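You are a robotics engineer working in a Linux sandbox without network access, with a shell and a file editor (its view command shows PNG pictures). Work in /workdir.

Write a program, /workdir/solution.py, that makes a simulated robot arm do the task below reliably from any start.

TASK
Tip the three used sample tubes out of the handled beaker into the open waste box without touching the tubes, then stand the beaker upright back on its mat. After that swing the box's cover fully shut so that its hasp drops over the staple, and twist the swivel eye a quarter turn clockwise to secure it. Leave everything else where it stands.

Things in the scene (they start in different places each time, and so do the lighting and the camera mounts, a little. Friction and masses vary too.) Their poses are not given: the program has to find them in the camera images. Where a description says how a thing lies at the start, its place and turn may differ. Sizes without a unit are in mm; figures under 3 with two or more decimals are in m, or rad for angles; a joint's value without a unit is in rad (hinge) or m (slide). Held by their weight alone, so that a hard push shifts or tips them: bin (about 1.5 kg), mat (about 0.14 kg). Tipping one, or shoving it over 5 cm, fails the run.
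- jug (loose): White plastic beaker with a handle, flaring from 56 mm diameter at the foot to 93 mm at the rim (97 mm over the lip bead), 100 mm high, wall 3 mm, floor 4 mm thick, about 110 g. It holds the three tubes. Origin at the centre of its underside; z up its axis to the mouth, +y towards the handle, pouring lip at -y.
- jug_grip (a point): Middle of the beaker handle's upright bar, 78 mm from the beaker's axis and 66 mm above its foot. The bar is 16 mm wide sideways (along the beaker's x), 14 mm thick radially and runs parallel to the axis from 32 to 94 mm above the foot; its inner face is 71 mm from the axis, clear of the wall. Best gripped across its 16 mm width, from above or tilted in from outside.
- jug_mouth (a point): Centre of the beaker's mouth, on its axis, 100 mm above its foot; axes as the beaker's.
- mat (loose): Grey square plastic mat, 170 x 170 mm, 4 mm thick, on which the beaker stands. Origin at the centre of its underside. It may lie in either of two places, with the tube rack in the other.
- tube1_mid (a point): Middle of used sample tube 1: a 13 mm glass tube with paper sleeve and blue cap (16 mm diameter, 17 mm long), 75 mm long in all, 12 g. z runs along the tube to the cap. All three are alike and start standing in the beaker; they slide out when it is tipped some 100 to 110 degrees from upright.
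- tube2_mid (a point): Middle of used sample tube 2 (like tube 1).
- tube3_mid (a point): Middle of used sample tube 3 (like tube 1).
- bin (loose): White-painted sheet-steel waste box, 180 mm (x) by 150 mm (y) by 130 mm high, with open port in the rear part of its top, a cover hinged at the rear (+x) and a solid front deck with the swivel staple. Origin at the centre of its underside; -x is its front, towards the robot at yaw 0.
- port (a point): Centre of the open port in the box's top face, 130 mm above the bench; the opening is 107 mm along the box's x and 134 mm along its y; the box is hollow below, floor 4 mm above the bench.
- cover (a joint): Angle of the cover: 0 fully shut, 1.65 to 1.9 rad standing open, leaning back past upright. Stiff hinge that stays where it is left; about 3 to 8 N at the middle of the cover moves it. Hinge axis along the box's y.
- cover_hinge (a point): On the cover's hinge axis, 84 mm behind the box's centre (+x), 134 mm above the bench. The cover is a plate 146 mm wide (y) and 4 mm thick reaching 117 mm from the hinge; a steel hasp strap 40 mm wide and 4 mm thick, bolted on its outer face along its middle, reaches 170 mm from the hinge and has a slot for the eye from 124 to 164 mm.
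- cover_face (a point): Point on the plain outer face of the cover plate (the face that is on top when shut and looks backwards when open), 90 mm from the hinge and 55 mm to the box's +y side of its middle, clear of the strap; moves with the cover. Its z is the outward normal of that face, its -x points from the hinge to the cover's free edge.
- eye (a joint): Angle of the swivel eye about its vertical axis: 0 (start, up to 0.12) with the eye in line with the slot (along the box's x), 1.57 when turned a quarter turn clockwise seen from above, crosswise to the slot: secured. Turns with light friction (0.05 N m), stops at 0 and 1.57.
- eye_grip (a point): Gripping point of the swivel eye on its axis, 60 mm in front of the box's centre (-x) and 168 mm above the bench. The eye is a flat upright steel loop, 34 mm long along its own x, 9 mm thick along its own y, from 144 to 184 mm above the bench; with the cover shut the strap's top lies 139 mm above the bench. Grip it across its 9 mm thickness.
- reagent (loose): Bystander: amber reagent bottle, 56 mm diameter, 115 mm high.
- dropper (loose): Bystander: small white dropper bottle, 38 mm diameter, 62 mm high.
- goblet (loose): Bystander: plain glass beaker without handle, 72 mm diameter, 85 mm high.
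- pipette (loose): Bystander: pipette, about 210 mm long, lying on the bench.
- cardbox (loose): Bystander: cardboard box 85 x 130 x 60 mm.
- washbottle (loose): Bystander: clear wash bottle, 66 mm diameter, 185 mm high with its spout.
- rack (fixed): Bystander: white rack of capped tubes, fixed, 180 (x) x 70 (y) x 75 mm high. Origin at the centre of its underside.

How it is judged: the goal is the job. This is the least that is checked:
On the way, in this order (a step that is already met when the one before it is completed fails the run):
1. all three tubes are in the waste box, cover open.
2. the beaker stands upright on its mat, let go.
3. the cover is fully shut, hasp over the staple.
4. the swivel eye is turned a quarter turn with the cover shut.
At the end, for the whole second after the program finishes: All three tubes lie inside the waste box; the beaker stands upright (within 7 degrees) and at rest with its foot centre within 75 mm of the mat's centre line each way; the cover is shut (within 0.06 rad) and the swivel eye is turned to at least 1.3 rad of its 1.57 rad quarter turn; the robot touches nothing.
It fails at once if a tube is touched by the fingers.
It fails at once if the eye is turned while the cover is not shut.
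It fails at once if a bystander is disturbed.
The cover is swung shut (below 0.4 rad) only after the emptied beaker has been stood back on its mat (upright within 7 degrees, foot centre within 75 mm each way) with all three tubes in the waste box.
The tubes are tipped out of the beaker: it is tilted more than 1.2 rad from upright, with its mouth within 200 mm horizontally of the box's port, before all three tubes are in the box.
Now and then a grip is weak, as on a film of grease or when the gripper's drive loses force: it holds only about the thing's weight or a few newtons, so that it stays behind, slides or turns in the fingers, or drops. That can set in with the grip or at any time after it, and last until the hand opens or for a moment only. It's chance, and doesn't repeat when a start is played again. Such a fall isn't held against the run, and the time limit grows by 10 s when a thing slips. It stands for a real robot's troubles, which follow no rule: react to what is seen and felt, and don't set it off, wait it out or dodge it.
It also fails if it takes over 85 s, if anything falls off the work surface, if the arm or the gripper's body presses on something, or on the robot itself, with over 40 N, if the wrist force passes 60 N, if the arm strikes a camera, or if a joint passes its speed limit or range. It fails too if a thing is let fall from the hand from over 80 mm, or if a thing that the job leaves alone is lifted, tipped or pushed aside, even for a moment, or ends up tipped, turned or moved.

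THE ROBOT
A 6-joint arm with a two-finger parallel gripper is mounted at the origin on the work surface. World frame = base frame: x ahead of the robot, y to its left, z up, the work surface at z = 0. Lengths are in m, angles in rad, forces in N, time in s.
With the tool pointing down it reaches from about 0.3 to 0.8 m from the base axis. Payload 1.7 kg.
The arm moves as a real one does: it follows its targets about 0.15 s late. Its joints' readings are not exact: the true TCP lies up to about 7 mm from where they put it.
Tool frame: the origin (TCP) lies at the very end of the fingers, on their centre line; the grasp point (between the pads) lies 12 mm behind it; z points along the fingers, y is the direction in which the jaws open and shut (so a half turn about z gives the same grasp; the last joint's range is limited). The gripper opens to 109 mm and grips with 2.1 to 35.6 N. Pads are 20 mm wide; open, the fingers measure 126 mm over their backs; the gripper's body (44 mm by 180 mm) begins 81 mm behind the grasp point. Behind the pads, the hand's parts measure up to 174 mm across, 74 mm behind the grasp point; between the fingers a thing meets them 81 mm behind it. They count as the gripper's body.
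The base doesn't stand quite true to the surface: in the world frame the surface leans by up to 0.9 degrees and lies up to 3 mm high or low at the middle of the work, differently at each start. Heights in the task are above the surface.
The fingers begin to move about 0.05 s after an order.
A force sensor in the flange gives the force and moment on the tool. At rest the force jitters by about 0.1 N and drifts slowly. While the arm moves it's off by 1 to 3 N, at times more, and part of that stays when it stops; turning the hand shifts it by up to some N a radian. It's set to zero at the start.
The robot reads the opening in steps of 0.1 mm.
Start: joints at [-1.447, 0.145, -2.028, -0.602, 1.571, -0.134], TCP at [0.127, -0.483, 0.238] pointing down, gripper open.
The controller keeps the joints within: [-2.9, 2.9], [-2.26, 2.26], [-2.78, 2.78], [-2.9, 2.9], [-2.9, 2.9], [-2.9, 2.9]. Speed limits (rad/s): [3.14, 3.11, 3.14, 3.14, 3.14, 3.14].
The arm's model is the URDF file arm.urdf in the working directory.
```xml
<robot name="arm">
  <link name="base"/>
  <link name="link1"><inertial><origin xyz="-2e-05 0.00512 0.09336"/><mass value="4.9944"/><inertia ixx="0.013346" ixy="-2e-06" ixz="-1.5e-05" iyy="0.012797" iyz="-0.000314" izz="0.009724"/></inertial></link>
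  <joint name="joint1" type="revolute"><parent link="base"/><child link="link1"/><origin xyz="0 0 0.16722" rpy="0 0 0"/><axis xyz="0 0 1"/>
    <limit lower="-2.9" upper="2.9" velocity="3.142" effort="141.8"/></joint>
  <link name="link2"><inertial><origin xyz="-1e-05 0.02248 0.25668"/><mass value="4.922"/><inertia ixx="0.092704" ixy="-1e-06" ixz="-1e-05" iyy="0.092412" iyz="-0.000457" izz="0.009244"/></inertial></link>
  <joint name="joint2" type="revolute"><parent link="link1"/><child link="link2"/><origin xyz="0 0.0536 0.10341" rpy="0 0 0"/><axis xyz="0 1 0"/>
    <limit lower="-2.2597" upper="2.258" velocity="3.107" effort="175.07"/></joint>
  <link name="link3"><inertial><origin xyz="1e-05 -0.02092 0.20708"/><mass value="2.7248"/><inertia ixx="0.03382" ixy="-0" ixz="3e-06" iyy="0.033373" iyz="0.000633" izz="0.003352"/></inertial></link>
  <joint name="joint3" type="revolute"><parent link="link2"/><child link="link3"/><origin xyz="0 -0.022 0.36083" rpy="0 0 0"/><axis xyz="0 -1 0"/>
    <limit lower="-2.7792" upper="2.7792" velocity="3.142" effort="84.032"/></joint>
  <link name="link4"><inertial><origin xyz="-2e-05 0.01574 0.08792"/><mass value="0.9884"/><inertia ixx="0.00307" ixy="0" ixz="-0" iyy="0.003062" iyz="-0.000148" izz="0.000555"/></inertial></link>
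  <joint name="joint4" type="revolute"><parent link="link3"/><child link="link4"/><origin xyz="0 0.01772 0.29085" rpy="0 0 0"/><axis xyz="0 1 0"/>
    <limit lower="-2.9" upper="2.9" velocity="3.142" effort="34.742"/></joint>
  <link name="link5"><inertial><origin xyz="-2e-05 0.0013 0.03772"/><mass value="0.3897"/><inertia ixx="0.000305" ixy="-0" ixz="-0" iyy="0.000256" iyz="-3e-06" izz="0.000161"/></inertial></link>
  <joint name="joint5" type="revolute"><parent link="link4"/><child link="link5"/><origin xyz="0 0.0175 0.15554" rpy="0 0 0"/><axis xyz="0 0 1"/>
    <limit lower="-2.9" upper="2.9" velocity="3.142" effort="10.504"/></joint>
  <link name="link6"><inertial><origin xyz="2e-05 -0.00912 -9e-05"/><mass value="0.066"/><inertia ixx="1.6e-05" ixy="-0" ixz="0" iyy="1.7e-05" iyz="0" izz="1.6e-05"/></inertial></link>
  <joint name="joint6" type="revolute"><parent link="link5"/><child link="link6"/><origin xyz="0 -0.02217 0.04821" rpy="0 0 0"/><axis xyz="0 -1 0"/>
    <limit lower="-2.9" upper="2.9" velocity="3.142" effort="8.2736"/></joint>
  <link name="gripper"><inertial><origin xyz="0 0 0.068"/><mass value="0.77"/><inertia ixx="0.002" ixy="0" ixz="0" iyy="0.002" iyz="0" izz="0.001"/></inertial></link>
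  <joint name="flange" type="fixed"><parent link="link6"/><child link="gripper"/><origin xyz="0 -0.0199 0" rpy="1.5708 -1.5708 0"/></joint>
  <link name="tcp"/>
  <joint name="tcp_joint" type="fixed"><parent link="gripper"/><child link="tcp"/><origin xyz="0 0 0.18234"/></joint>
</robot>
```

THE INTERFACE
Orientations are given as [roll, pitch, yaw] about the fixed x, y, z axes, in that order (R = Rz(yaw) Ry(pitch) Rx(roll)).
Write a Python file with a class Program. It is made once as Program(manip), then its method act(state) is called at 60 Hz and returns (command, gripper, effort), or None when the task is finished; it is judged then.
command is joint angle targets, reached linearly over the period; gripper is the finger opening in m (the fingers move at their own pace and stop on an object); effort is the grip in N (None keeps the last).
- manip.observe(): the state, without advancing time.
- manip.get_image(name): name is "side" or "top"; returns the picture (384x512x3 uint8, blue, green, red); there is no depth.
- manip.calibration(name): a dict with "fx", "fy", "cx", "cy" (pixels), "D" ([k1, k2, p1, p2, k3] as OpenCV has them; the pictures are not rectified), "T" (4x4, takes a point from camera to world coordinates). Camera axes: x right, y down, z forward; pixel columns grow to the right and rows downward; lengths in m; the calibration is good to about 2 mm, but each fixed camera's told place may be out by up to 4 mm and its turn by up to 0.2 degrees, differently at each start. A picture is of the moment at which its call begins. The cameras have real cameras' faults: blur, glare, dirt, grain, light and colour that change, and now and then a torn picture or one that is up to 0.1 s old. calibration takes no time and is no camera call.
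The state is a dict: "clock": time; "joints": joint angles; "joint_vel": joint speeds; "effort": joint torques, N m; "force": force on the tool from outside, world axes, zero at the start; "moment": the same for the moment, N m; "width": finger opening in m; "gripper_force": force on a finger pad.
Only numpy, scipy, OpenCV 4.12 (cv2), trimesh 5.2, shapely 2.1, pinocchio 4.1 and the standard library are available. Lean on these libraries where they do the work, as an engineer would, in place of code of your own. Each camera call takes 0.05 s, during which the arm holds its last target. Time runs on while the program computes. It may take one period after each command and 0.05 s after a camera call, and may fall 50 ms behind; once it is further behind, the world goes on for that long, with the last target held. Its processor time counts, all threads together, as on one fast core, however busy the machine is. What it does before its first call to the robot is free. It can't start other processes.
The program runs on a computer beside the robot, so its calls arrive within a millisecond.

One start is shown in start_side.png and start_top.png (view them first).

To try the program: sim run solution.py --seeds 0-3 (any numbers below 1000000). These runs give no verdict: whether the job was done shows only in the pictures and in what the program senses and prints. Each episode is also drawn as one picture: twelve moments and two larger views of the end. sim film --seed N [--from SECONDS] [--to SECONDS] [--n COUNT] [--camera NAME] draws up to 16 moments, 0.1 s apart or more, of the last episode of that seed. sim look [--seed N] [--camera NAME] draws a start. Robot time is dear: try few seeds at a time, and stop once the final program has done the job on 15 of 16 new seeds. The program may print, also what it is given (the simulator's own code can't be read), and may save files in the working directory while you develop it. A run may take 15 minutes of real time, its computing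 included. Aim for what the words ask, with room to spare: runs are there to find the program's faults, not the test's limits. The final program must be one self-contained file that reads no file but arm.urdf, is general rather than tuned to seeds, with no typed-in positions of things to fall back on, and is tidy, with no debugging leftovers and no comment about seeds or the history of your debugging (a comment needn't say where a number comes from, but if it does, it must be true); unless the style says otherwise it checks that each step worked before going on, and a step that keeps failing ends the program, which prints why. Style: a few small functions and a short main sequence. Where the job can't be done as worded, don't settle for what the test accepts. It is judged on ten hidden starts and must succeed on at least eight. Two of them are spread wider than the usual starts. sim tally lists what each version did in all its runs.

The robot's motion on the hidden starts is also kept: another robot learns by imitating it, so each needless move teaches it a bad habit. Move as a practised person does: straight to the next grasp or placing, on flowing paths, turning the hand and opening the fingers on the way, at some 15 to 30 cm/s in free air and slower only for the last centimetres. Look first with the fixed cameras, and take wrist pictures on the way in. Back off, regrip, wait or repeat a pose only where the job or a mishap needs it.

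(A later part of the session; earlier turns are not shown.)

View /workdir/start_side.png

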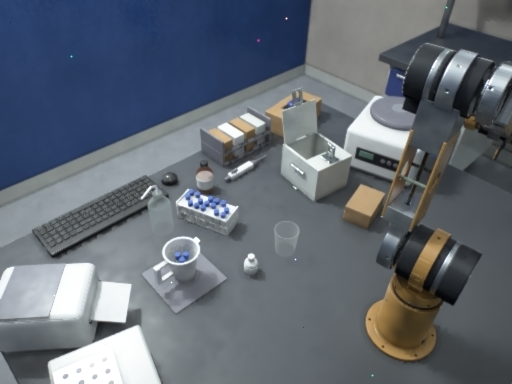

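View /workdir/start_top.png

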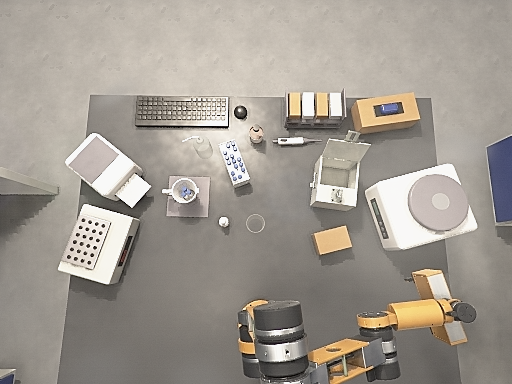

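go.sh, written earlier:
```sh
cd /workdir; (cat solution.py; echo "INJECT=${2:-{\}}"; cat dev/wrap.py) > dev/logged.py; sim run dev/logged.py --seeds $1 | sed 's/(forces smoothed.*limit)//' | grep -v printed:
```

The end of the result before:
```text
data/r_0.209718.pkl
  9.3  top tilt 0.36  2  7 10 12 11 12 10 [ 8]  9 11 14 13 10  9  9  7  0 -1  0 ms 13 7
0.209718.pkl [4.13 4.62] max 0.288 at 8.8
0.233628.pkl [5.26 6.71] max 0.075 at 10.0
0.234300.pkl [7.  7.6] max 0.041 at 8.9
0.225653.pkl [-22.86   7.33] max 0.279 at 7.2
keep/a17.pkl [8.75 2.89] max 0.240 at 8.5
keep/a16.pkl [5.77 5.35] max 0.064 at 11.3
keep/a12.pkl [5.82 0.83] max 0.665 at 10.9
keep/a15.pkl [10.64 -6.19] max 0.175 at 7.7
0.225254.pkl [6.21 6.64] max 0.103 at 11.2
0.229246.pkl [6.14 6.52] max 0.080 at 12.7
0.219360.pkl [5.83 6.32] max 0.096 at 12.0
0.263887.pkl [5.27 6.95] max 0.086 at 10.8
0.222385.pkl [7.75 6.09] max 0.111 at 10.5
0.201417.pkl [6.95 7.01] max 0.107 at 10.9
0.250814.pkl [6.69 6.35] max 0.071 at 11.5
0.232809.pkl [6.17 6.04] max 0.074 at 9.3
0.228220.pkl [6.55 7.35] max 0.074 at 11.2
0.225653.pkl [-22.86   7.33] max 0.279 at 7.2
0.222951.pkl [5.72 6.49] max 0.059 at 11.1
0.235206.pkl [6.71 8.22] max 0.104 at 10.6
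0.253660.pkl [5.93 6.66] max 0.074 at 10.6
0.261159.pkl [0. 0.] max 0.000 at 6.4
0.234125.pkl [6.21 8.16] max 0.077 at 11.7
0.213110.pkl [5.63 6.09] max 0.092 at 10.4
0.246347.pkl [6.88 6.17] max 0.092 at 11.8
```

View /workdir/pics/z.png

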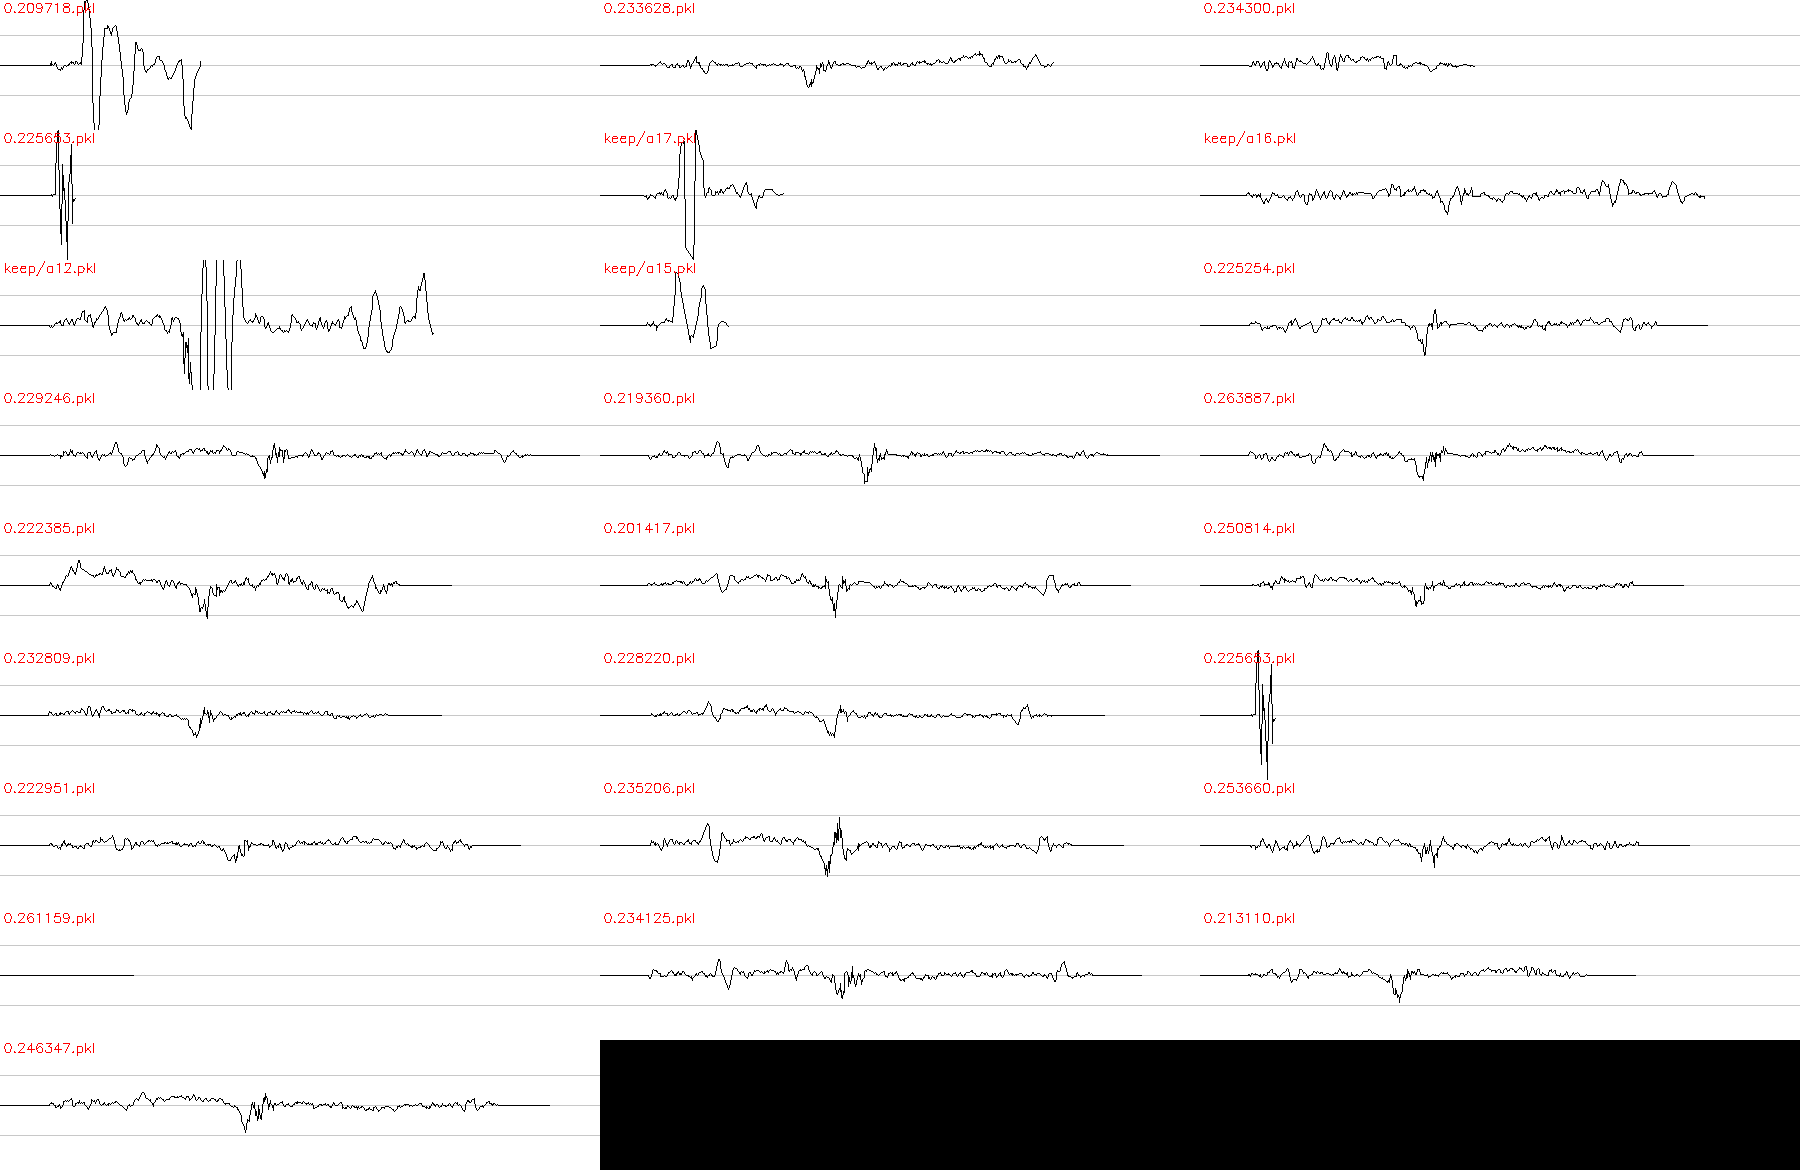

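```bash
cd /workdir; PYTHONPATH=dev python3 - <<'E'
from ed import *
# one way round for the jaws
cut("PICK_JOINTS = ","\n\n\ndef fk",'''PICK_JOINTS = np.array([0.5, 0.8, -1.5, -0.6, 1.1, 1.9])        # first guesses for the inverse kinematics
POUR_JOINTS = np.array([-0.8, 0.6, -1.2, 0.9, 2.4, 0.4])
COVER_JOINTS = np.array([-0.5, 0.6, -1.2, -0.3, 1.6, -0.4])
# The hand's pose on the handle, in the beaker's frame, by how far it leans outwards.
GRIPS = {lean: pose(HOLD, -lean * X) @ DOWN @ pose(0.012 * Z, np.pi / 2 * Z)
         for lean in (0, 0.15, 0.3, 0.4, 0.5, 0.6, 0.7, 0.8, 0.9)}''')
cut("HAND = np.vstack","PICK_JOINTS",'''# Points that fill the gripper's body and the wrist.
HAND = np.vstack([grid((-0.022, 0, 0.022), np.linspace(-0.09, 0.09, 13), np.linspace(-0.18, -0.093, 7)),
                  grid((-0.03, 0.03), (-0.03, 0, 0.03), (-0.2, -0.225, -0.25))])
''')
cut("def handle_grip","def around",'''def plan_pours(box, angle):
    """Cost and legs of the easiest pour by the grip's lean. Pouring askew or rolling the handle inwards adds reach."""
    cover, pours = box @ pose(HINGE, angle * Y), dict.fromkeys(GRIPS, (np.inf, None))
    for heading, roll in itertools.product((0, -0.15, -0.3, -0.42), (0, 0.25, 0.5, 0.75)):
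        legs = pour_legs(box, heading, roll)
        poses = [T for T, _ in legs]
        if cover_gap(JUG_WALL, poses, cover) < 0.008:
            continue
        for lean, grip in GRIPS.items():
            cost = 0.3 * lean + 0.2 * roll - 0.5 * heading + strain(poses[-1] @ grip, POUR_JOINTS)
            if cost < pours[lean][0] and cover_gap(apply(grip, HAND), poses, cover) > 0.015:
                pours[lean] = cost, legs
    return pours


def pick_cost(grasp, bottle):
    hand = apply(inv(bottle) @ grasp, HAND)
    columns = [((0, 0, 0.13), 0.033), ((0, 0, 0.18), 0.016), *((p, 0.006) for p in SPOUT)]
    room = min(np.maximum(norm(hand[:, :2] - top[:2], axis=1) - radius, hand[:, 2] - top[2]).min()
               for top, radius in columns)
    return strain(grasp, PICK_JOINTS) + 0.01 / room if room > 0.01 else np.inf


def plan_grip(jug, bottle, pours):
    """Cost and lean of the grip that best suits both the pick and the pour."""
    return min((pours[lean][0] + pick_cost(jug @ grip, bottle), lean) for lean, grip in GRIPS.items())


def plan_turn(jug, bottle, pours):
    """A grip, and the pose on the mat to which it can turn the beaker so that a pouring grip has room."""
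    options = []
    for shift, yaw in itertools.product(((0, 0, 0), (-0.025, -0.025, 0)), (-0.7, -0.35, 0, 0.35, 0.7, 1)):
        turned = pose(shift) @ jug @ pose(turn=yaw * Z)
        later = plan_grip(turned, bottle, pours)[0] + 0.2 * abs(yaw) + 5 * norm(shift)
        options += [(later + pick_cost(jug @ grip, bottle) + pick_cost(turned @ grip, bottle), grip, turned)
                    for grip in GRIPS.values()]
    cost, grip, turned = min(options, key=lambda option: option[0])
    if cost == np.inf:
        raise Failure("the arm cannot both take the handle and reach the pour without hitting something")
    return grip, turned


''')
cut("def find_jug","def find_box",'''def find_jug(views, near=None):
    """The beaker, standing upright or tipped back on its handle. Near a known pose a fainter match will do."""
    spots, least = bench(0.007, MAT_TOP), 0.28
    if near is not None:
        spots, least = spots[norm(spots - near[:3, 3], axis=1) < 0.1], 0.19
    rims = [best_yaw(views, jug_edges, T) for T in peaks(views, ring(0.047, 0.1, 24), spots, [0], 1, 3)]
    return best_fit(views, jug_edges, rims + [rims[0] @ pose((0, -0.049, 0.014), -0.51 * X)], least)


''')
rep("len(poses) // 300)","1 + len(poses) // 300)")
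rep("            jug = find_jug([side, top])\n","            jug = find_jug([side, top], self.home)\n")
rep("does not stand upright on the bench","does not stand on or by its mat")
rep('''class Program:''','''def recent(history, ago=0.0):
    """From rows of (clock, values), the values some seconds ago, averaged over 0.05 s."""
    clock, *columns = np.transpose(history)
    return np.array([np.interp(clock[-1] - ago - np.arange(4) / 60, clock, c).mean() for c in columns])


class Program:''')
rep('''        self.felt = deque(maxlen=30)
''','''        self.moments, self.velocities, self.surprises = deque(maxlen=5), deque(maxlen=2), deque(maxlen=20)
''')
rep('''        self.felt.append((state["clock"], *state["moment"]))
''','''        twist = pin.computeFrameJacobian(ARM, DATA, np.asarray(state["joints"]), TCP) @ state["joint_vel"]
        self.velocities.append((state["clock"], *self.hand[:3, :3] @ (twist[:3] + np.cross(twist[3:], -0.06 * Z))))
        self.moments.append((state["clock"], *state["moment"]))
''')
cut("    def moment(self","    def pitch(",'''    def moment(self):
        return recent(self.moments)

    def lever(self):
        """From the flange to the held beaker's centre of mass."""
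        return self.hand[:3, :3] @ (apply(inv(self.grip), (0, 0.008, 0.048)) + 0.182 * Z)

    def weight(self):
        """The weight in N that the hand bears, while it is turned as at the grasp."""
        arm = np.cross(self.lever(), -Z)
        return (self.moment() - self.unladen) @ arm / (arm @ arm)

    def lurch(self):
        """The last 0.2 s's change in the moment about the jaws' axis that a firmly held beaker does not explain."""
        period, *change = np.subtract(self.velocities[1], self.velocities[0])
        mass_moment = 0.062 * self.hand[:3, 2] + 0.14 * self.lever()        # the gripper's and the beaker's, kg m
        expected = np.cross(mass_moment, -9.81 * Z - np.array(change) / period)
        self.surprises.append((self.state["clock"], (self.state["moment"] - expected) @ self.hand[:3, 1]))
        return norm(recent(self.surprises) - recent(self.surprises, 0.2))

''')
cut("    def empty_beaker","    def take_handle",'''    def empty_beaker(self):
        jug, full, pours = self.start, True, plan_pours(self.box, self.cover)
        for attempt in range(TRIES):
            route, slipped = self.choose_route(jug, full, pours), False
            yield from self.take_handle(jug @ self.grip, attempt == 0)
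            try:
                yield from self.carry_out_and_back(route)
            except Slip as why:
                print("Slip:", why)
                slipped = True
                yield from self.bring_back(route[1:], jug @ self.grip)
            yield from self.jaws(0.05, 35)
            jug, full = yield from self.inspect_beaker(slipped)
            if not full and self.on_mat(jug):
                return
        raise Failure("the beaker could not be emptied and stood back on its mat")

    def on_mat(self, jug):
        return jug[2, 2] > 0.99 and norm((jug - self.start)[:2, 3]) < 0.05

    def choose_route(self, jug, full, pours):
        """Sets the grip and the beaker's home, and returns the hand's legs from above that home to the pour's end."""
        if self.on_mat(jug):
            self.home = jug
        cost, lean = plan_grip(jug, self.bottle, pours)
        if cost == np.inf:
            self.grip, self.home = plan_turn(self.home, self.bottle, pours)
            return [(raised(self.home @ self.grip, 0.02), 0.1)]
        self.grip, pour, legs = GRIPS[lean], pours[lean][1], [(raised(self.home, 0.135), FAST)]
        if full:
            legs += [(T, FAST) for T in around(legs[0][0], pour[0][0], self.bottle)] + pour
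        return [(T @ self.grip, speed) for T, speed in legs]

''')
rep("self.carry(out + back, lambda jug: False)","self.carry(out + back)")
rep("self.carry(out, lambda jug: jug[2, 2] < np.cos(0.36) and jug[2, 3] > 0.1)","self.carry(out)")
rep("self.carry(back, lambda jug: norm((jug - self.home)[:3, 3]) < 0.13)","self.carry(back, glance=True)")
cut("    def carry(","        pitch, free = max",'''    def carry(self, legs, glance=False):
        """Move with the beaker, minding the grip, and glancing at it above the mat if asked to."""
        self.surprises.clear()
        for command in self.move(*legs, blend=0.7):
            jug = self.hand @ inv(self.grip)
            height = jug[2, 3] - self.home[2, 3]
            if abs(self.state["width"] - 0.016) > 0.003 or self.state["gripper_force"] < 0.5 * self.effort:
                raise Slip("the handle is not firmly held")
            if 0.006 < height < 0.07 and jug[2, 2] > 0.99 and self.weight() < 0.75:
                raise Slip("the hand does not bear the beaker's weight")
            if height > 0.015 and jug[2, 2] > -0.1 and self.lurch() > 0.125:     # tipped further, the tubes rattle out
                raise Slip("the beaker lurched in the fingers")
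            if glance and norm((jug - self.home)[:3, 3]) < 0.13:
                glance = False
                if self.pitch(["top"]) > 0.3:
                    raise Slip("the beaker hangs askew in the fingers")
            yield command

    def bring_back(self, route, grasp):
        """Put a slipping beaker back on the mat, unless it has already left the fingers."""
        place = self.home @ self.grip
        for rest in (grasp, place):
            if norm((self.hand - rest)[:3, 3]) < 0.02 and self.state["width"] > 0.013:
                yield from self.move((rest, 0.08), blend=0.3)
                yield from self.hold(0.15)
                return
        passed = [T for T, _ in route if T[:3, 2] @ place[:3, 2] > self.hand[:3, 2] @ place[:3, 2]]
        legs = [(raised(T, 0.025), 0.15) for T in [fk(self.q), *passed[::-1]]] + [(raised(place, 0.11), 0.15)]
        if not (yield from self.move(*legs, until=lambda: self.state["width"] < 0.005, blend=1)):
            yield from self.hold(0.3)
            yield from self.stand_up(place)

    def stand_up(self, place):
        """Rest the edge of the askew beaker's foot on the mat and let it pivot upright in slack fingers."""
''')
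save()
E
sed -i 's/stand_slipped_beaker/bring_back stand_up/' dev/wrap.py
python3 - <<'E'
s=open('dev/cov.py').read(); a=s.index('def go'); b=s.index('if len(sys')
open('dev/cov.py','w').write(s[:a]+'''def go(jug,box,bot,a=1.7):
    pours=plan_pours(box,a); c,g=plan_grip(jug,bot,pours)
    if c==np.inf:
        try: plan_turn(jug,bot,pours); return 'turn',
        except Failure: return 'FAIL',
    G=GRIPS[g]; q=np.array([-1.447, 0.145, -2.028, -0.602, 1.571, -0.134]); via=between(fk(q),jug@G,.4); via[:3,3]=apply(box,(-.13,0,.25))
    e=[]
    for T in [via,raised(jug@G,.135),jug@G,raised(jug@G,.135)]+[T@G for T,_ in pours[g][1]]:
        P=joint_path(q,[(T,.3)]); q=P[-1]; e.append(abs(fk(q)-T).max())
    if max(e)>.002: print('path error',np.round(e,3),jug[:2,3],box[:2,3],g)
    return g,
'''+s[b:])
E
OMP_NUM_THREADS=1 python3 dev/cov.py; bash dev/go.sh 27,9 "{'0.209718':('carry_out_and_back',1.7,99,2.1),'0.234300':('carry_out_and_back',3.8,99,3.5)}"; python3 dev/an.py 2; sim tally | tail -2
```

```text
path error [0.    0.004 0.    0.004 0.    0.    0.    0.    0.    0.   ] [0.595 0.363] [ 0.575 -0.132] 0.5
path error [0.    0.    0.    0.    0.033 0.    0.    0.    0.    0.   ] [0.558 0.078] [ 0.428 -0.303] 0.9
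Counter({0.5: 30, 0.8: 18, 0.7: 17, 0.9: 15, 0.6: 10, 0.15: 6, 'turn': 2, 0.3: 1, 0.4: 1})
[0.571 0.383] -0.4 [ 0.563 -0.263  0.1  ] [0.737 0.221] ('FAIL',)
path error [0.    0.    0.    0.    0.    0.    0.    0.    0.004 0.   ] [0.553 0.331] [ 0.551 -0.251] 0.5
path error [0.    0.    0.    0.    0.017 0.    0.    0.    0.    0.   ] [0.456 0.297] [ 0.444 -0.283] 0.8
path error [0.    0.    0.    0.    0.036 0.    0.    0.    0.    0.   ] [0.567 0.056] [ 0.426 -0.323] 0.9
path error [0.    0.002 0.    0.002 0.    0.    0.    0.    0.    0.   ] [0.554 0.306] [ 0.447 -0.338] 0.6
Counter({0.5: 29, 0.8: 17, 0.9: 14, 0.7: 14, 'turn': 10, 0.15: 9, 0.6: 8, 'FAIL': 1})
seed 27: stopped at 7.57 s: the program stopped with an error, or used up its computing time (7.57 s, 1.01 s of it while the program computed)
  peaks : {'wrist_N': 2.12, 'joint_speed': 0.31}
    Traceback (most recent call last):
      File "/workdir/dev/logged.py", line 723, in act
        c=super().act(st); s.log.append((s.phase,st,c))
      File "/workdir/dev/logged.py", line 426, in act
        return next(self.job, None)
      File "/workdir/dev/logged.py", line 434, in run
        yield from self.empty_beaker()
      File "/workdir/dev/logged.py", line 513, in empty_beaker
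        yield from self.carry_out_and_back(route)
      File "/workdir/dev/logged.py", line 742, in g
        s.phase=name; s.t0=s.state['clock']; s.notes.append('%s@%.1f'%(name[:5],s.t0)); return (yield from f(s,*a))
                                                                                                ^^^^^^^^^^^^^^^^^^
      File "/workdir/dev/logged.py", line 562, in carry_out_and_back
        yield from self.carry(out)
      File "/workdir/dev/logged.py", line 577, in carry
        if 0.006 < height < 0.07 and jug[2, 2] > 0.99 and self.weight() < 0.75:
                                                          ~~~~~~~~~~~^^
    TypeError: Program.weight() missing 1 required positional argument: 'j'
seed 9: stopped at 11.97 s: the program stopped with an error, or used up its computing time (11.97 s, 1.1 s of it while the program computed)
  peaks : {'wrist_N': 6.84, 'joint_speed': 0.33}
    Traceback (most recent call last):
      File "/workdir/dev/logged.py", line 723, in act
        c=super().act(st); s.log.append((s.phase,st,c))
      File "/workdir/dev/logged.py", line 426, in act
        return next(self.job, None)
      File "/workdir/dev/logged.py", line 434, in run
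        yield from self.empty_beaker()
      File "/workdir/dev/logged.py", line 513, in empty_beaker
        yield from self.carry_out_and_back(route)
      File "/workdir/dev/logged.py", line 742, in g
        s.phase=name; s.t0=s.state['clock']; s.notes.append('%s@%.1f'%(name[:5],s.t0)); return (yield from f(s,*a))
                                                                                                ^^^^^^^^^^^^^^^^^^
      File "/workdir/dev/logged.py", line 562, in carry_out_and_back
        yield from self.carry(out)
      File "/workdir/dev/logged.py", line 577, in carry
        if 0.006 < height < 0.07 and jug[2, 2] > 0.99 and self.weight() < 0.75:
                                                          ~~~~~~~~~~~^^
    TypeError: Program.weight() missing 1 required positional argument: 'j'
    Slip: the handle is not firmly held
seed 9 drawn, picture: /workdir/pics/film_70_9.png
seed 27 drawn, picture: /workdir/pics/film_70_27.png
2 run
0.233628 box moved [ 3. -2.] 0.003 jug score 0.54/0.56 blue -0.011/0.217 [0.62 0.08] 0.19 [ 0.49 -0.22] -0.17
0.234300 box moved [-0. -0.] -0.007 jug score 0.30/0.26 blue 0.246/0.094 [0.52 0.18] 0.24 [ 0.41 -0.3 ] 0.11
version 19, dev/logged.py: 2 runs, on seeds 9,27; peak wrist force 7 N, highest fall 0 mm, largest shift of a thing to be left alone 0 mm
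The program as it stands hasn't run.
```

```bash
cd /workdir; cat solution.py; cat dev/wrap.py; cat dev/go.sh
```

```text
"""Tip the tubes into the waste box, stand the beaker back, shut the cover and turn the eye.

Things are found by matching their outlines to the edges in both cameras' pictures.
The job is a generator that yields one command per control period.
"""
import functools
import itertools
from collections import deque

import cv2
import numpy as np
import pinocchio as pin
from scipy.spatial.transform import Rotation

cv2.setNumThreads(1)
inv, norm = np.linalg.inv, np.linalg.norm
X, Y, Z = np.eye(3)

MAT_TOP = 0.004
HOLD = np.array([0, 0.075, 0.074])      # beaker frame: where the pads hold the handle
TOE = np.array([0, -0.028, 0])          # beaker frame: the foot's edge under the lip
HINGE = np.array([0.084, 0, 0.134])     # box frame
EYE = np.array([-0.06, 0, 0.157])       # box frame: the fingertips when gripping the eye
STRAP_TOP = 0.139
FAST = 0.27                             # m/s in free air
TRIES = 5
CAMERAS = ("side", "top")


class Failure(Exception):
    """The job cannot go on."""


class Slip(Exception):
    """The beaker no longer sits in the fingers as it was gripped."""


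# ---------------------------------------------------------------- geometry

def pose(position=(0, 0, 0), turn=(0, 0, 0)):
    """4x4 pose(s) from position(s) and rotation vector(s)."""
    position, turn = np.broadcast_arrays(position, turn)
    T = np.tile(np.eye(4), position.shape[:-1] + (1, 1))
    T[..., :3, :3] = Rotation.from_rotvec(np.array(turn, float)).as_matrix()
    T[..., :3, 3] = position
    return T


def apply(T, points):
    return np.asarray(points) @ T[:3, :3].T + T[:3, 3]


def raised(T, height):
    return pose(height * Z) @ T


def between(A, B, share):
    return pose(share * (B - A)[:3, 3]) @ A @ pose(turn=share * pin.log3(A[:3, :3].T @ B[:3, :3]))


def grid(xs, ys, zs):
    return np.stack(np.meshgrid(xs, ys, zs), -1).reshape(-1, 3)


# ---------------------------------------------------------------- outlines, as short edges [edge, end, xyz]

def line(*corners, step=0.008):
    runs = [np.linspace(a, b, 2 + int(norm(np.subtract(a, b)) / step)) for a, b in itertools.pairwise(corners)]
    return np.vstack([np.stack([r[:-1], r[1:]], 1) for r in runs])


def ring(radius, z, n=32):
    return line(*[(radius * np.cos(a), radius * np.sin(a), z) for a in np.linspace(0, 2 * np.pi, n + 1)], step=1)


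def rectangle(x0, x1, y, z, step=0.008):
    return line((x0, -y, z), (x1, -y, z), (x1, y, z), (x0, y, z), (x0, -y, z), step=step)


JUG = np.vstack([ring(0.0485, 0.099), ring(0.028, 0)]
                + [line((-0.008, 0.085, z), (0.008, 0.085, z)) for z in (0.032, 0.094)]
                + [line((x, 0.045, top), (x, y, top), (x, y, bottom), (x, 0.036, bottom))
                   for x in (-0.008, 0.008) for y, top, bottom in ((0.085, 0.094, 0.032), (0.071, 0.084, 0.042))])
JUG_WALL = np.vstack([ring(0.028 + 0.205 * z, z, 20)[:, 0] for z in np.linspace(0, 0.1, 6)])
BOX_TOP = np.vstack([rectangle(-0.09, 0.09, 0.075, 0.13), rectangle(-0.025, 0.082, 0.067, 0.13)])
BOX = np.vstack([BOX_TOP, rectangle(-0.09, 0.09, 0.075, 0)]
                + [line((x, y, 0), (x, y, 0.13)) for x in (-0.09, 0.09) for y in (-0.075, 0.075)])
COVER = np.vstack([line((0, -0.073, 0), (-0.117, -0.073, 0), (-0.117, 0.073, 0), (0, 0.073, 0)),
                   rectangle(-0.17, -0.117, 0.02, 0.003)])
SPOUT = np.array([(0.01, 0, 0.181), (0.021, 0, 0.183), (0.032, 0, 0.178), (0.043, 0, 0.173), (0.054, 0, 0.168)])


def unhidden(edges, camera, inside):
    """The edges whose line of sight misses the solid inside(x, y, z); camera is in the thing's frame."""
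    middle = edges.mean(1)
    sight = middle + np.linspace(0.003, 0.15, 30)[:, None, None] * (camera - middle)
    return edges[~inside(*sight.T).any(1)]


def jug_edges(camera):
    def inside(x, y, z):
        handle = (abs(x) < 0.008) & (y > 0) & (y < 0.085) & (abs(z - 0.063) < 0.031)
        gap = (y < 0.071) & (abs(z - 0.063) < 0.021)
        return (np.hypot(x, y) < 0.027 + 0.185 * z) & (z > 0) & (z < 0.099) | handle & ~gap

    spread = np.arccos(np.clip((0.028 + 0.185 * camera[2]) / norm(camera[:2]), -1, 1))
    sides = [np.array([np.cos(a), np.sin(a), 0]) for a in np.arctan2(camera[1], camera[0]) + [-spread, spread]]
    return unhidden(np.vstack([JUG] + [line(0.028 * s, 0.0455 * s + 0.095 * Z) for s in sides]), camera, inside)


def box_edges(camera):
    return unhidden(BOX, camera, lambda x, y, z: (abs(x) < 0.09) & (abs(y) < 0.075) & (z < 0.13))


def bottle_edges(camera):
    side = np.cross(Z, camera) / norm(camera[:2])
    flanks = [line(0.033 * s, 0.033 * s + 0.115 * Z, 0.014 * s + 0.14 * Z, step=0.02) for s in (side, -side)]
    return np.vstack([ring(0.033, 0, 12)] + flanks)


# ---------------------------------------------------------------- seeing

class View:
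    """One camera's picture as a field of edge directions, which the lighting hardly affects."""

    def __init__(self, manip, name, shots=1):
        self.cal = manip.calibration(name)
        self.origin = self.cal["T"][:3, 3]
        self.image = np.mean([manip.get_image(name) for _ in range(shots)], axis=0, dtype=np.float32)
        self.grey = grey = cv2.GaussianBlur(cv2.cvtColor(self.image, cv2.COLOR_BGR2GRAY), None, 0.8)
        gx, gy = cv2.Scharr(grey, -1, 1, 0), cv2.Scharr(grey, -1, 0, 1)
        size = cv2.magnitude(gx, gy) + 1e-3
        scale = size * (size + 3 * np.median(size[::4, ::4]) + 0.8 * grey)
        self.fields = {0: cv2.merge([(gy * gy - gx * gx) / scale, -2 * gx * gy / scale])}

    def without(self, earlier):
        """Drop the edges that an earlier view has too, leaving those of what has moved."""
        now, then = (v.fields[0].view(np.complex64) for v in (self, earlier))
        self.fields = {0: self.fields[0] * np.clip(1 - (then / (now + 1e-6)).real, 0, 1)}
        return self

    def outline(self, model, T):
        return model(apply(inv(T), self.origin))

    def project(self, points, poses):
        """Pixel columns and rows, [pose, point]."""
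        M, c = np.float32(inv(self.cal["T"]) @ poses), self.cal
        x, y, z = np.moveaxis(M[:, :3, :3] @ np.float32(points.T) + M[:, :3, 3:], 1, 0)
        x, y = x / z, y / z
        gain = 1 + float(c["D"][0]) * (x * x + y * y)
        return float(c["fx"]) * gain * x + float(c["cx"]), float(c["fy"]) * gain * y + float(c["cy"])

    @functools.cached_property
    def streaks(self):
        thin = cv2.morphologyEx(self.grey, cv2.MORPH_TOPHAT, np.ones((5, 5)))
        return cv2.dilate(thin, np.ones((3, 3))) / np.percentile(self.grey[::4, ::4], 98)

    def streak(self, points, poses):
        """For each pose, how clearly the points lie on a thin bright line."""
        return np.sort(cv2.remap(self.streaks, *self.project(points, poses), cv2.INTER_LINEAR))[:, :3].mean(1)

    def match(self, edges, poses, blur=0):
        """For each pose, how well the edges lie along the picture's (-1 to 1)."""
        if blur not in self.fields:
            self.fields[blur] = cv2.GaussianBlur(self.fields[0], None, blur)
        (u0, v0), (u1, v1) = (self.project(edges[:, end], poses.reshape(-1, 4, 4)) for end in (0, 1))
        seen = cv2.remap(self.fields[blur], (u0 + u1) / 2, (v0 + v1) / 2, cv2.INTER_LINEAR)
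        du, dv = u1 - u0, v1 - v0
        length = np.sqrt(du * du + dv * dv) + 1e-6
        along = (seen[..., 0] * (du * du - dv * dv) + seen[..., 1] * 2 * du * dv) / length
        return (along.sum(1) / length.sum(1)).reshape(poses.shape[:-2])


def peaks(views, edges, spots, yaws, blur, count):
    """The best few distinct upright poses among the given spots and yaws."""
    poses = (pose(spots) @ pose(turn=np.outer(yaws, Z))[:, None]).reshape(-1, 4, 4)
    batches = np.array_split(poses, 1 + len(poses) // 300)
    scores = np.concatenate([sum(v.match(edges, batch, blur) for v in views) for batch in batches])
    for _ in range(count):
        T = poses[scores.argmax()]
        scores[norm(poses[:, :3, 3] - T[:3, 3], axis=1) < 0.025] = -1
        yield T


def best_yaw(views, model, T):
    poses = T @ pose(turn=np.outer(np.arange(0, 6.28, 0.16), Z))
    return max(poses, key=lambda P: sum(v.match(v.outline(model, P), P, 0.7) for v in views))


def refine(views, model, T, reach=0.012):
    """Score and pose of the best match near T. Each camera fits its own shift, as its told place is a little off."""
    edges = [v.outline(model, T) for v in views]
    places, R = np.tile(T[:3, 3], (len(views), 1)), pose(-T[:3, 3]) @ T
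    for size, blur in ((reach, 1.5), (reach / 3, 0.7), (0.002, 0), (0.001, 0)):
        shifts = size * grid(np.linspace(-1, 1, 5), np.linspace(-1, 1, 5), 0)
        turns = pose(turn=np.outer(np.linspace(-10, 10, 7) * size, Z)) @ R
        scores = np.array([v.match(e, pose(p + shifts) @ turns[:, None], blur) for v, e, p in zip(views, edges, places)])
        best = scores.max(2).sum(0).argmax()
        R, places = turns[best], places + shifts[scores[:, best].argmax(1)]
    # The point nearest to the lines of sight and, more loosely, to the expected height.
    rays = [(p - v.origin) / norm(p - v.origin) for v, p in zip(views, places)]
    weights = [np.eye(3) - np.outer(r, r) + 0.6 * np.outer(Z, Z) for r in rays]
    place = np.linalg.solve(sum(weights), sum(w @ p for w, p in zip(weights, places)))
    return scores[:, best].max(1).mean(), pose(place) @ R


def best_fit(views, model, guesses, least):
    """The best refined guess, or None if even that scores under least."""
    score, T = max((refine(views, model, T) for T in guesses), key=lambda fit: fit[0])
    return T if score > least else None


def bench(step, z=0):
    spots = grid(np.arange(0.25, 0.85, step), np.arange(-0.5, 0.5, step), z)
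    return spots[abs(norm(spots, axis=1) - 0.58) < 0.27]


def find_jug(views, near=None):
    """The beaker, standing upright or tipped back on its handle. Near a known pose a fainter match will do."""
    spots, least = bench(0.007, MAT_TOP), 0.28
    if near is not None:
        spots, least = spots[norm(spots - near[:3, 3], axis=1) < 0.1], 0.19
    rims = [best_yaw(views, jug_edges, T) for T in peaks(views, ring(0.047, 0.1, 24), spots, [0], 1, 3)]
    return best_fit(views, jug_edges, rims + [rims[0] @ pose((0, -0.049, 0.014), -0.51 * X)], least)


def find_box(views):
    top = np.vstack([BOX_TOP, apply(pose(HINGE, 1.77 * Y), COVER)])[::4]
    return best_fit(views, box_edges, peaks(views, top, bench(0.012), np.linspace(-0.75, 0.75, 11), 1.5, 3), 0.3)


def find_bottle(views, jug):
    """The wash bottle, the one bystander tall enough to meet the hand or the lifted beaker. Its white spout shows best."""
    spots = bench(0.007)
    spots = spots[(abs(norm(spots - jug[:3, 3], axis=1) - 0.25) < 0.15) & (spots[:, 0] > jug[0, 3] - 0.05)]
    poses = pose(spots) @ pose(turn=np.outer(np.arange(0, 6.28, 0.3), Z))[:, None]
    spout = np.sqrt([(views[0].streak(SPOUT, T) + 0.03) * (views[1].streak(SPOUT, T) + 0.03) for T in poses])
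    body = sum(v.match(v.outline(bottle_edges, pose(spots.mean(0))), poses[0], 0.7) for v in views)
    return poses.reshape(-1, 4, 4)[np.argmax(4 * spout + body)]


def cover_angle(views, box):
    angles, shifts = np.arange(1.5, 2.05, 0.02), np.linspace(-0.008, 0.008, 5)
    boxes = pose(grid(shifts, shifts, 0)) @ box
    seen = [boxes[v.match(v.outline(box_edges, box), boxes).argmax()] for v in views]
    return angles[sum(v.match(COVER, T @ pose(HINGE, np.outer(angles, Y)), 0.7) for v, T in zip(views, seen)).argmax()]


def cap_blue(view, jug):
    """How much bluer than white, and than its surroundings, the bluest small patch inside the beaker's mouth is."""
    spots = grid(np.linspace(-0.036, 0.036, 25), np.linspace(-0.036, 0.036, 25), 0.09)
    patch = cv2.remap(view.image, *view.project(spots, jug[None]), cv2.INTER_LINEAR).reshape(25, 25, 3)
    blue, _, red = cv2.blur(patch, (4, 4)).reshape(-1, 3)[norm(spots[:, :2], axis=1) < 0.036].T
    tint = (blue - red) / (blue + red + 10)
    return tint.max() - max(np.median(tint), 0)


def pitched(jug, pitch):
    """The beaker turned lip-down about the pads."""
    return jug @ pose(HOLD, pitch * X) @ pose(-HOLD)


def pitch_in_hand(views, jug):
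    """How far the beaker has turned in the fingers from pose jug; 0 unless another pitch matches clearly better."""
    pitches, steps = np.arange(-7, 12) * 0.13, np.linspace(-0.008, 0.008, 5)
    poses, scores = pitched(jug, pitches[:, None]), 0.04 * (abs(pitches) < 0.2)
    for v in views:
        shifts = pose(grid(steps, steps, 0) @ v.cal["T"][:3, :3].T)
        matches = [v.match(v.outline(jug_edges, near[1]), shifts @ near[:, None]) for near in np.array_split(poses, 6)]
        scores += np.vstack(matches).max(1) / len(views)
    pitch = pitches[scores.argmax()]
    return pitch if abs(pitch) > 0.2 else 0


# ---------------------------------------------------------------- planning

ARM = pin.buildModelFromUrdf("arm.urdf")
ARM.jointPlacements[1].translation += np.array([0.004, -0.001, 0.003])   # the hand's mean offset from the cameras' frame
DATA, TCP = ARM.createData(), ARM.getFrameId("tcp")
LOWEST, HIGHEST = ARM.lowerPositionLimit + 0.04, ARM.upperPositionLimit - 0.04
HIGHEST[2] = -0.2                       # the elbow stays bent
DOWN = pose(turn=np.pi * X)
# Points that fill the gripper's body and the wrist.
HAND = np.vstack([grid((-0.022, 0, 0.022), np.linspace(-0.09, 0.09, 13), np.linspace(-0.18, -0.093, 7)),
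                  grid((-0.03, 0.03), (-0.03, 0, 0.03), (-0.2, -0.225, -0.25))])
PICK_JOINTS = np.array([0.5, 0.8, -1.5, -0.6, 1.1, 1.9])        # first guesses for the inverse kinematics
POUR_JOINTS = np.array([-0.8, 0.6, -1.2, 0.9, 2.4, 0.4])
COVER_JOINTS = np.array([-0.5, 0.6, -1.2, -0.3, 1.6, -0.4])
# The hand's pose on the handle, in the beaker's frame, by how far it leans outwards.
GRIPS = {lean: pose(HOLD, -lean * X) @ DOWN @ pose(0.012 * Z, np.pi / 2 * Z)
         for lean in (0, 0.15, 0.3, 0.4, 0.5, 0.6, 0.7, 0.8, 0.9)}


def fk(q):
    pin.framesForwardKinematics(ARM, DATA, np.asarray(q))
    return DATA.oMf[TCP].homogeneous


def ik(T, q):
    """Joints near q that reach T, or come close to it at their limits."""
    for _ in range(20):
        error = pin.log6(inv(fk(q)) @ T).vector
        if norm(error) < 5e-5:
            break
        J = pin.computeFrameJacobian(ARM, DATA, q, TCP)
        step = J.T @ np.linalg.solve(J @ J.T + 1e-4 * np.eye(6), error)
        J[:, (q + step > HIGHEST) & (q >= HIGHEST) | (q + step < LOWEST) & (q <= LOWEST)] = 0
        step = J.T @ np.linalg.solve(J @ J.T + 1e-4 * np.eye(6), error)
        q = np.clip(q + step * min(1, 0.5 / (abs(step).max() + 1e-9)), LOWEST, HIGHEST)
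    return q


def strain(T, q):
    """Cost of reaching T: high near the joints' limits, infinite out of reach or too low over the lab's things."""
    q = ik(T, q)
    x, y, z = apply(T, HAND).T
    # The instruments along the bench's sides and the bottles at its back are taller than what stands in the middle.
    floor = np.select([y < -0.49, y < -0.38, (y > 0.475) & (x > 0.47), (y > 0.47) | (x > 0.71)], [0.195, 0.175, 0.133, 0.124], 0.1)
< truncated lines 319-466 >
...nt about the jaws' axis that a firmly held beaker does not explain."""
        period, *change = np.subtract(self.velocities[1], self.velocities[0])
        mass_moment = 0.062 * self.hand[:3, 2] + 0.14 * self.lever()        # the gripper's and the beaker's, kg m
        expected = np.cross(mass_moment, -9.81 * Z - np.array(change) / period)
        self.surprises.append((self.state["clock"], (self.state["moment"] - expected) @ self.hand[:3, 1]))
        return norm(recent(self.surprises) - recent(self.surprises, 0.2))

    def pitch(self, cameras=CAMERAS):
        views = [View(self.manip, name).without(self.first[name]) for name in cameras]
        return pitch_in_hand(views, self.hand @ inv(self.grip))

    # Moving

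    def clear_above(self):
        return raised(fk(self.q), max(0.21 - self.hand[2, 3], 0))

    def hold(self, seconds):
        for _ in range(round(60 * seconds)):
            yield self.q, self.opening, self.effort

    def move(self, *legs, until=lambda: False, fingers=None, blend=0.5):
        """Returns whether until() cut the move short. fingers is a height and the opening to take once above it."""
        for self.q in joint_path(self.q, legs, blend):
            if fingers and self.hand[2, 3] > fingers[0]:
                self.opening = fingers[1]
            yield self.q, self.opening, self.effort
            if until():
                return True
        return False

    def jaws(self, opening, effort):
        self.opening, self.effort = opening, effort
        yield from self.hold(0.08)
        for _ in range(30):
            before = self.state["width"]
            yield from self.hold(0.07)
            if abs(self.state["width"] - before) < 0.0005:
                return

    # The beaker

    def empty_beaker(self):
        jug, full, pours = self.start, True, plan_pours(self.box, self.cover)
        for attempt in range(TRIES):
            route, slipped = self.choose_route(jug, full, pours), False
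            yield from self.take_handle(jug @ self.grip, attempt == 0)
            try:
                yield from self.carry_out_and_back(route)
            except Slip as why:
                print("Slip:", why)
                slipped = True
                yield from self.bring_back(route[1:], jug @ self.grip)
            yield from self.jaws(0.05, 35)
            jug, full = yield from self.inspect_beaker(slipped)
            if not full and self.on_mat(jug):
                return
        raise Failure("the beaker could not be emptied and stood back on its mat")

    def on_mat(self, jug):
        return jug[2, 2] > 0.99 and norm((jug - self.start)[:2, 3]) < 0.05

    def choose_route(self, jug, full, pours):
        """Sets the grip and the beaker's home, and returns the hand's legs from above that home to the pour's end."""
        if self.on_mat(jug):
            self.home = jug
        cost, lean = plan_grip(jug, self.bottle, pours)
        if cost == np.inf:
            self.grip, self.home = plan_turn(self.home, self.bottle, pours)
            return [(raised(self.home @ self.grip, 0.02), 0.1)]
        self.grip, pour, legs = GRIPS[lean], pours[lean][1], [(raised(self.home, 0.135), FAST)]
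        if full:
            legs += [(T, FAST) for T in around(legs[0][0], pour[0][0], self.bottle)] + pour
        return [(T @ self.grip, speed) for T, speed in legs]

    def take_handle(self, grasp, from_start):
        legs = [(grasp, 0.08)]
        if self.hand[2, 3] > grasp[2, 3] + 0.03:
            legs.insert(0, (raised(grasp, 0.025), 0.2))
        if norm((grasp - self.hand)[:2, 3]) > 0.025:
            legs.insert(0, (raised(grasp, 0.135), FAST))
        if from_start:
            via = between(self.hand, grasp, 0.4)
            via[:3, 3] = apply(self.box, (-0.13, 0, 0.25))
            legs.insert(0, (via, FAST))
        yield from self.move(*legs, blend=0.65)
        self.unladen = self.moment()
        yield from self.jaws(0, 35)

    def carry_out_and_back(self, route):
        """Lift the beaker to the route's start above the mat, pour along the rest of it, if any, and set it down."""
        start, place = fk(self.q), self.home @ self.grip
        out = [(raised(start, 0.015), 0.05), (raised(start, (route[0][0] - place)[2, 3]), 0.2), *route]
        back = [(T, 0.24) for T, _ in route[::-1]] + [(raised(place, 0.015), 0.18), (place, 0.04)]
        if len(route) == 1:
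            yield from self.carry(out + back)
        else:
            yield from self.carry(out)
            yield from self.hold(0.3)
            if self.pitch():
                raise Slip("the beaker turned in the fingers during the pour")
            yield from self.carry(back, glance=True)
        yield from self.hold(0.1)

    def carry(self, legs, glance=False):
        """Move with the beaker, minding the grip, and glancing at it above the mat if asked to."""
        self.surprises.clear()
        for command in self.move(*legs, blend=0.7):
            jug = self.hand @ inv(self.grip)
            height = jug[2, 3] - self.home[2, 3]
            if abs(self.state["width"] - 0.016) > 0.003 or self.state["gripper_force"] < 0.5 * self.effort:
                raise Slip("the handle is not firmly held")
            if 0.006 < height < 0.07 and jug[2, 2] > 0.99 and self.weight() < 0.75:
                raise Slip("the hand does not bear the beaker's weight")
            if height > 0.015 and jug[2, 2] > -0.1 and self.lurch() > 0.125:     # tipped further, the tubes rattle out
                raise Slip("the beaker lurched in the fingers")
            if glance and norm((jug - self.home)[:3, 3]) < 0.13:
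                glance = False
                if self.pitch(["top"]) > 0.3:
                    raise Slip("the beaker hangs askew in the fingers")
            yield command

    def bring_back(self, route, grasp):
        """Put a slipping beaker back on the mat, unless it has already left the fingers."""
        place = self.home @ self.grip
        for rest in (grasp, place):
            if norm((self.hand - rest)[:3, 3]) < 0.02 and self.state["width"] > 0.013:
                yield from self.move((rest, 0.08), blend=0.3)
                yield from self.hold(0.15)
                return
        passed = [T for T, _ in route if T[:3, 2] @ place[:3, 2] > self.hand[:3, 2] @ place[:3, 2]]
        legs = [(raised(T, 0.025), 0.15) for T in [fk(self.q), *passed[::-1]]] + [(raised(place, 0.11), 0.15)]
        if not (yield from self.move(*legs, until=lambda: self.state["width"] < 0.005, blend=1)):
            yield from self.hold(0.3)
            yield from self.stand_up(place)

    def stand_up(self, place):
        """Rest the edge of the askew beaker's foot on the mat and let it pivot upright in slack fingers."""
        pitch, free = max(self.pitch(), 0), self.moment()
        pitches = np.linspace(0, 1.45, 30)
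        arc = (pose(TOE, np.outer(pitches, X)) @ pose(HOLD - TOE))[:, :3, 3] @ self.home[:3, :3].T
        arc -= arc[0]                               # where the pads are when the beaker stands on its toe at each pitch
        over = pose(arc[abs(pitches - pitch).argmin()] * (1, 1, 0)) @ place
        yield from self.move((raised(over, 0.08), 0.12))
        yield from self.move((raised(over, -0.003), 0.04), until=lambda: norm(self.moment() - free) > 0.1)
        yield from self.jaws(0, 2.5)
        rise = (self.hand - place)[2, 3]
        last = abs(arc[:14, 2] - rise).argmin()
        if last == 13:                              # beyond this pitch the height no longer tells it
            last = max(last, abs(pitches - pitch).argmin())
        slid = np.linspace(rise - arc[last, 2], 0, last + 1) - 0.003
        yield from self.move(*[(pose(p - arc[last] * (1, 1, 0) + h * Z) @ over, 0.06) for p, h in zip(arc[last::-1], slid)])
        yield from self.hold(0.2)

    def inspect_beaker(self, slipped):
        """The released beaker's pose and whether tubes are left in it."""
        top, jug = View(self.manip, "top"), None
        if not slipped:
            jug = best_fit([top], jug_edges, [self.home], 0.75 * refine([self.first["top"]], jug_edges, self.start)[0])
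        if jug is None:
            yield from self.move((self.clear_above(), 0.2))
            side, top = self.look(2)
            jug = find_jug([side, top], self.home)
        if jug is None:
            raise Failure("the beaker has fallen and does not stand on or by its mat")
        return jug, cap_blue(top, jug) > max(0.5 * cap_blue(self.first["top"], self.start), 0.02)

    # The box

    def shut_cover(self):
        """Push the hasp over by its end, where the least force is needed, sliding inwards to press it home."""
        def on_strap(angle, radius, side=0.0):
            tip = apply(pose(HINGE, angle * Y), (-radius, side, 0.005)) + 0.008 * X
            return self.box @ pose(tip, -lean * np.clip(angle - 0.4, 0, 1) * Y) @ DOWN

        back = pose(self.box[:3, 0] * (0.022 - 0.17 * np.cos(self.cover)))
        for lean in (0, 0.15, 0.3, 0.45):
            if strain(back @ on_strap(1.57, 0.152), COVER_JOINTS) < 0.2:
                break
        arc = [(on_strap(a, r), 0.13) for a, r in ((1.57, 0.152), (1.3, 0.149), (1.05, 0.143), (0.8, 0.132), (0.5, 0.112), (0.06, 0.098))]
        yield from self.move((self.clear_above(), 0.22), (back @ on_strap(1.57, 0.152, 0.12), FAST),
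                             (back @ on_strap(1.57, 0.152), 0.2), fingers=(0.16, 0.014))
        free = self.state["force"][2]
        stopped = yield from self.move(*arc, (raised(on_strap(0, 0.098), -0.02), 0.025), until=lambda: self.state["force"][2] - free > 10)
        self.q = ik(raised(fk(self.q), 0.005), self.q)
        if not stopped or self.hand[2, 3] - self.box[2, 3] > STRAP_TOP + 0.014:
            raise Failure("the cover did not come down on the box")

    def find_eye(self):
        """The grasp on the eye: its height as felt on the strap, its place allowing for any slide of the box."""
        box = best_fit(self.look(), box_edges, self.box @ pose(np.outer((0, -0.025), X)), 0.2)
        if box is None or norm(apply(box, EYE) - apply(self.box, EYE)) < 0.007:
            box = self.box
        return raised(box, self.hand[2, 3] - STRAP_TOP - box[2, 3]) @ pose(EYE) @ DOWN

    def side_push(self, free):
        """The level force on the fingertips, from the change of the moment, which is quieter than the force."""
        return np.cross(Z, self.moment() - free) / 0.17

    def centre_on_eye(self):
        """Close until a finger touches the eye, then shift to put it midway between the pads. Returns the shift."""
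        free, across = self.moment(), self.hand[:3, 1]
        for self.opening in np.arange(self.opening, 0.008, -0.0008):
            yield self.q, self.opening, self.effort
            push = self.side_push(free) @ across
            if abs(push) > 0.8:
                shift = pose(np.sign(push) * across * (self.state["width"] - 0.009) / 2)
                yield from self.move((shift @ fk(self.q), 0.06), blend=0.2)
                return shift
        return pose()

    def twist(self, grasp, start, free):
        """Turn the gripped eye to its stop, giving way sideways so as not to shove the box. Returns the eased grasp."""
        for phase in np.linspace(0, np.pi, 120):
            share = (1 - np.cos(phase)) / 2
            # The sensor's offset fades as the hand turns back to about where it was zeroed.
            push = np.clip(self.side_push((1 - share) * free), -4, 4)
            grasp = pose(0.0015 * np.sin(phase) * push / 60) @ grasp
            self.q = ik(grasp @ pose(turn=(start + share * (1.55 - start)) * Z), self.q)
            yield self.q, self.opening, self.effort
        yield from self.hold(0.1)
        return grasp

    def turn_eye(self):
        start, grasp = 0.05, self.find_eye()
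        yield from self.move((raised(fk(self.q), 0.018), 0.08), (grasp @ pose(turn=start * Z), 0.12),
                             fingers=(self.hand[2, 3] + 0.002, 0.036), blend=0.35)
        free = self.moment()
        grasp = (yield from self.centre_on_eye()) @ grasp
        for _ in range(TRIES):
            yield from self.jaws(0, 15)
            if self.state["width"] < 0.005:
                raise Failure("the eye is not between the fingers")
            grasp = yield from self.twist(grasp, start, free)
            if self.state["width"] < 0.011:         # an eye that lags the hand holds the jaws apart
                yield from self.jaws(0.03, 15)
                yield from self.move((raised(fk(self.q), 0.06), 0.2), blend=0.35)
                return
            print("Slip: the eye did not follow the hand")
            start = 0.6
            yield from self.jaws(0.05, 15)
            yield from self.move((grasp @ pose(turn=start * Z), 0.12), blend=0.35)
        raise Failure("the eye could not be turned")

import pickle
_P=Program
class _M:
    def __init__(s,m,p): s.m=m; s.p=p
    def calibration(s,n): return s.m.calibration(n)
    def get_image(s,n):
        im=s.m.get_image(n); s.p.pics.append((s.p.phase,n,s.p.state,im)); return im
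class Program(_P):
    def __init__(s,m):
        s.pics=[]; s.log=[]; s.phase='start'; s.t0=0; s.weak=None; s.notes=[]
        super().__init__(_M(m,s)); s.tag='%.6f'%m.calibration('top')['T'][0,3]
    def act(s,st):
        if s.weak and st['clock']<s.weak+.3: st=dict(st,gripper_force=35.)
        c=super().act(st); s.log.append((s.phase,st,c))
        inj=INJECT.get(s.tag)
        if c and inj:
            if s.weak is None and s.phase==inj[0] and st['clock']-s.t0>inj[1]: s.weak=st['clock']+inj[2]; print('INJECT',inj,st['clock'])
            if s.weak and c[1]>0: s.weak=-1
            if s.weak and st['clock']<s.weak: c=(c[0],c[1],inj[3]); 
        if c is None:
            s.phase='end'; s.look(); print(s.tag,' '.join(s.notes),'Wmin %.2f'%min(getattr(s,'W',[9])))
            pickle.dump(dict(log=s.log,pics=s.pics,cal={n:s.manip.calibration(n) for n in ('side','top')},**{k:getattr(s,k,None) for k in ('home','box','grip','cover','bottle')}),open('data/r_%s.pkl'%s.tag,'wb'))
        return c
    def pitch(s,*a):
        p=super().pitch(*a); s.notes.append('pitch%s@%.1f=%.2f'%(a[0][0][0] if a else '',s.state['clock'],p)); return p
    def weight(s,j):
        w=super().weight(j); s.W=getattr(s,'W',[])+[w]; return w
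    def find_eye(s,*a):
        g=super().find_eye(*a); s.notes.append('eye%s'%(1000*(apply(inv(s.box),g[:3,3])-EYE)).round()); return g
def _wrap(name):
    f=getattr(_P,name)
    def g(s,*a):
        s.phase=name; s.t0=s.state['clock']; s.notes.append('%s@%.1f'%(name[:5],s.t0)); return (yield from f(s,*a))
    setattr(Program,name,g)
for n in 'take_handle carry_out_and_back bring_back stand_up inspect_beaker shut_cover turn_eye'.split(): _wrap(n)
cd /workdir; (cat solution.py; echo "INJECT=${2:-{\}}"; cat dev/wrap.py) > dev/logged.py; sim run dev/logged.py --seeds $1 | sed 's/(forces smoothed.*limit)//' | grep -v printed:
```

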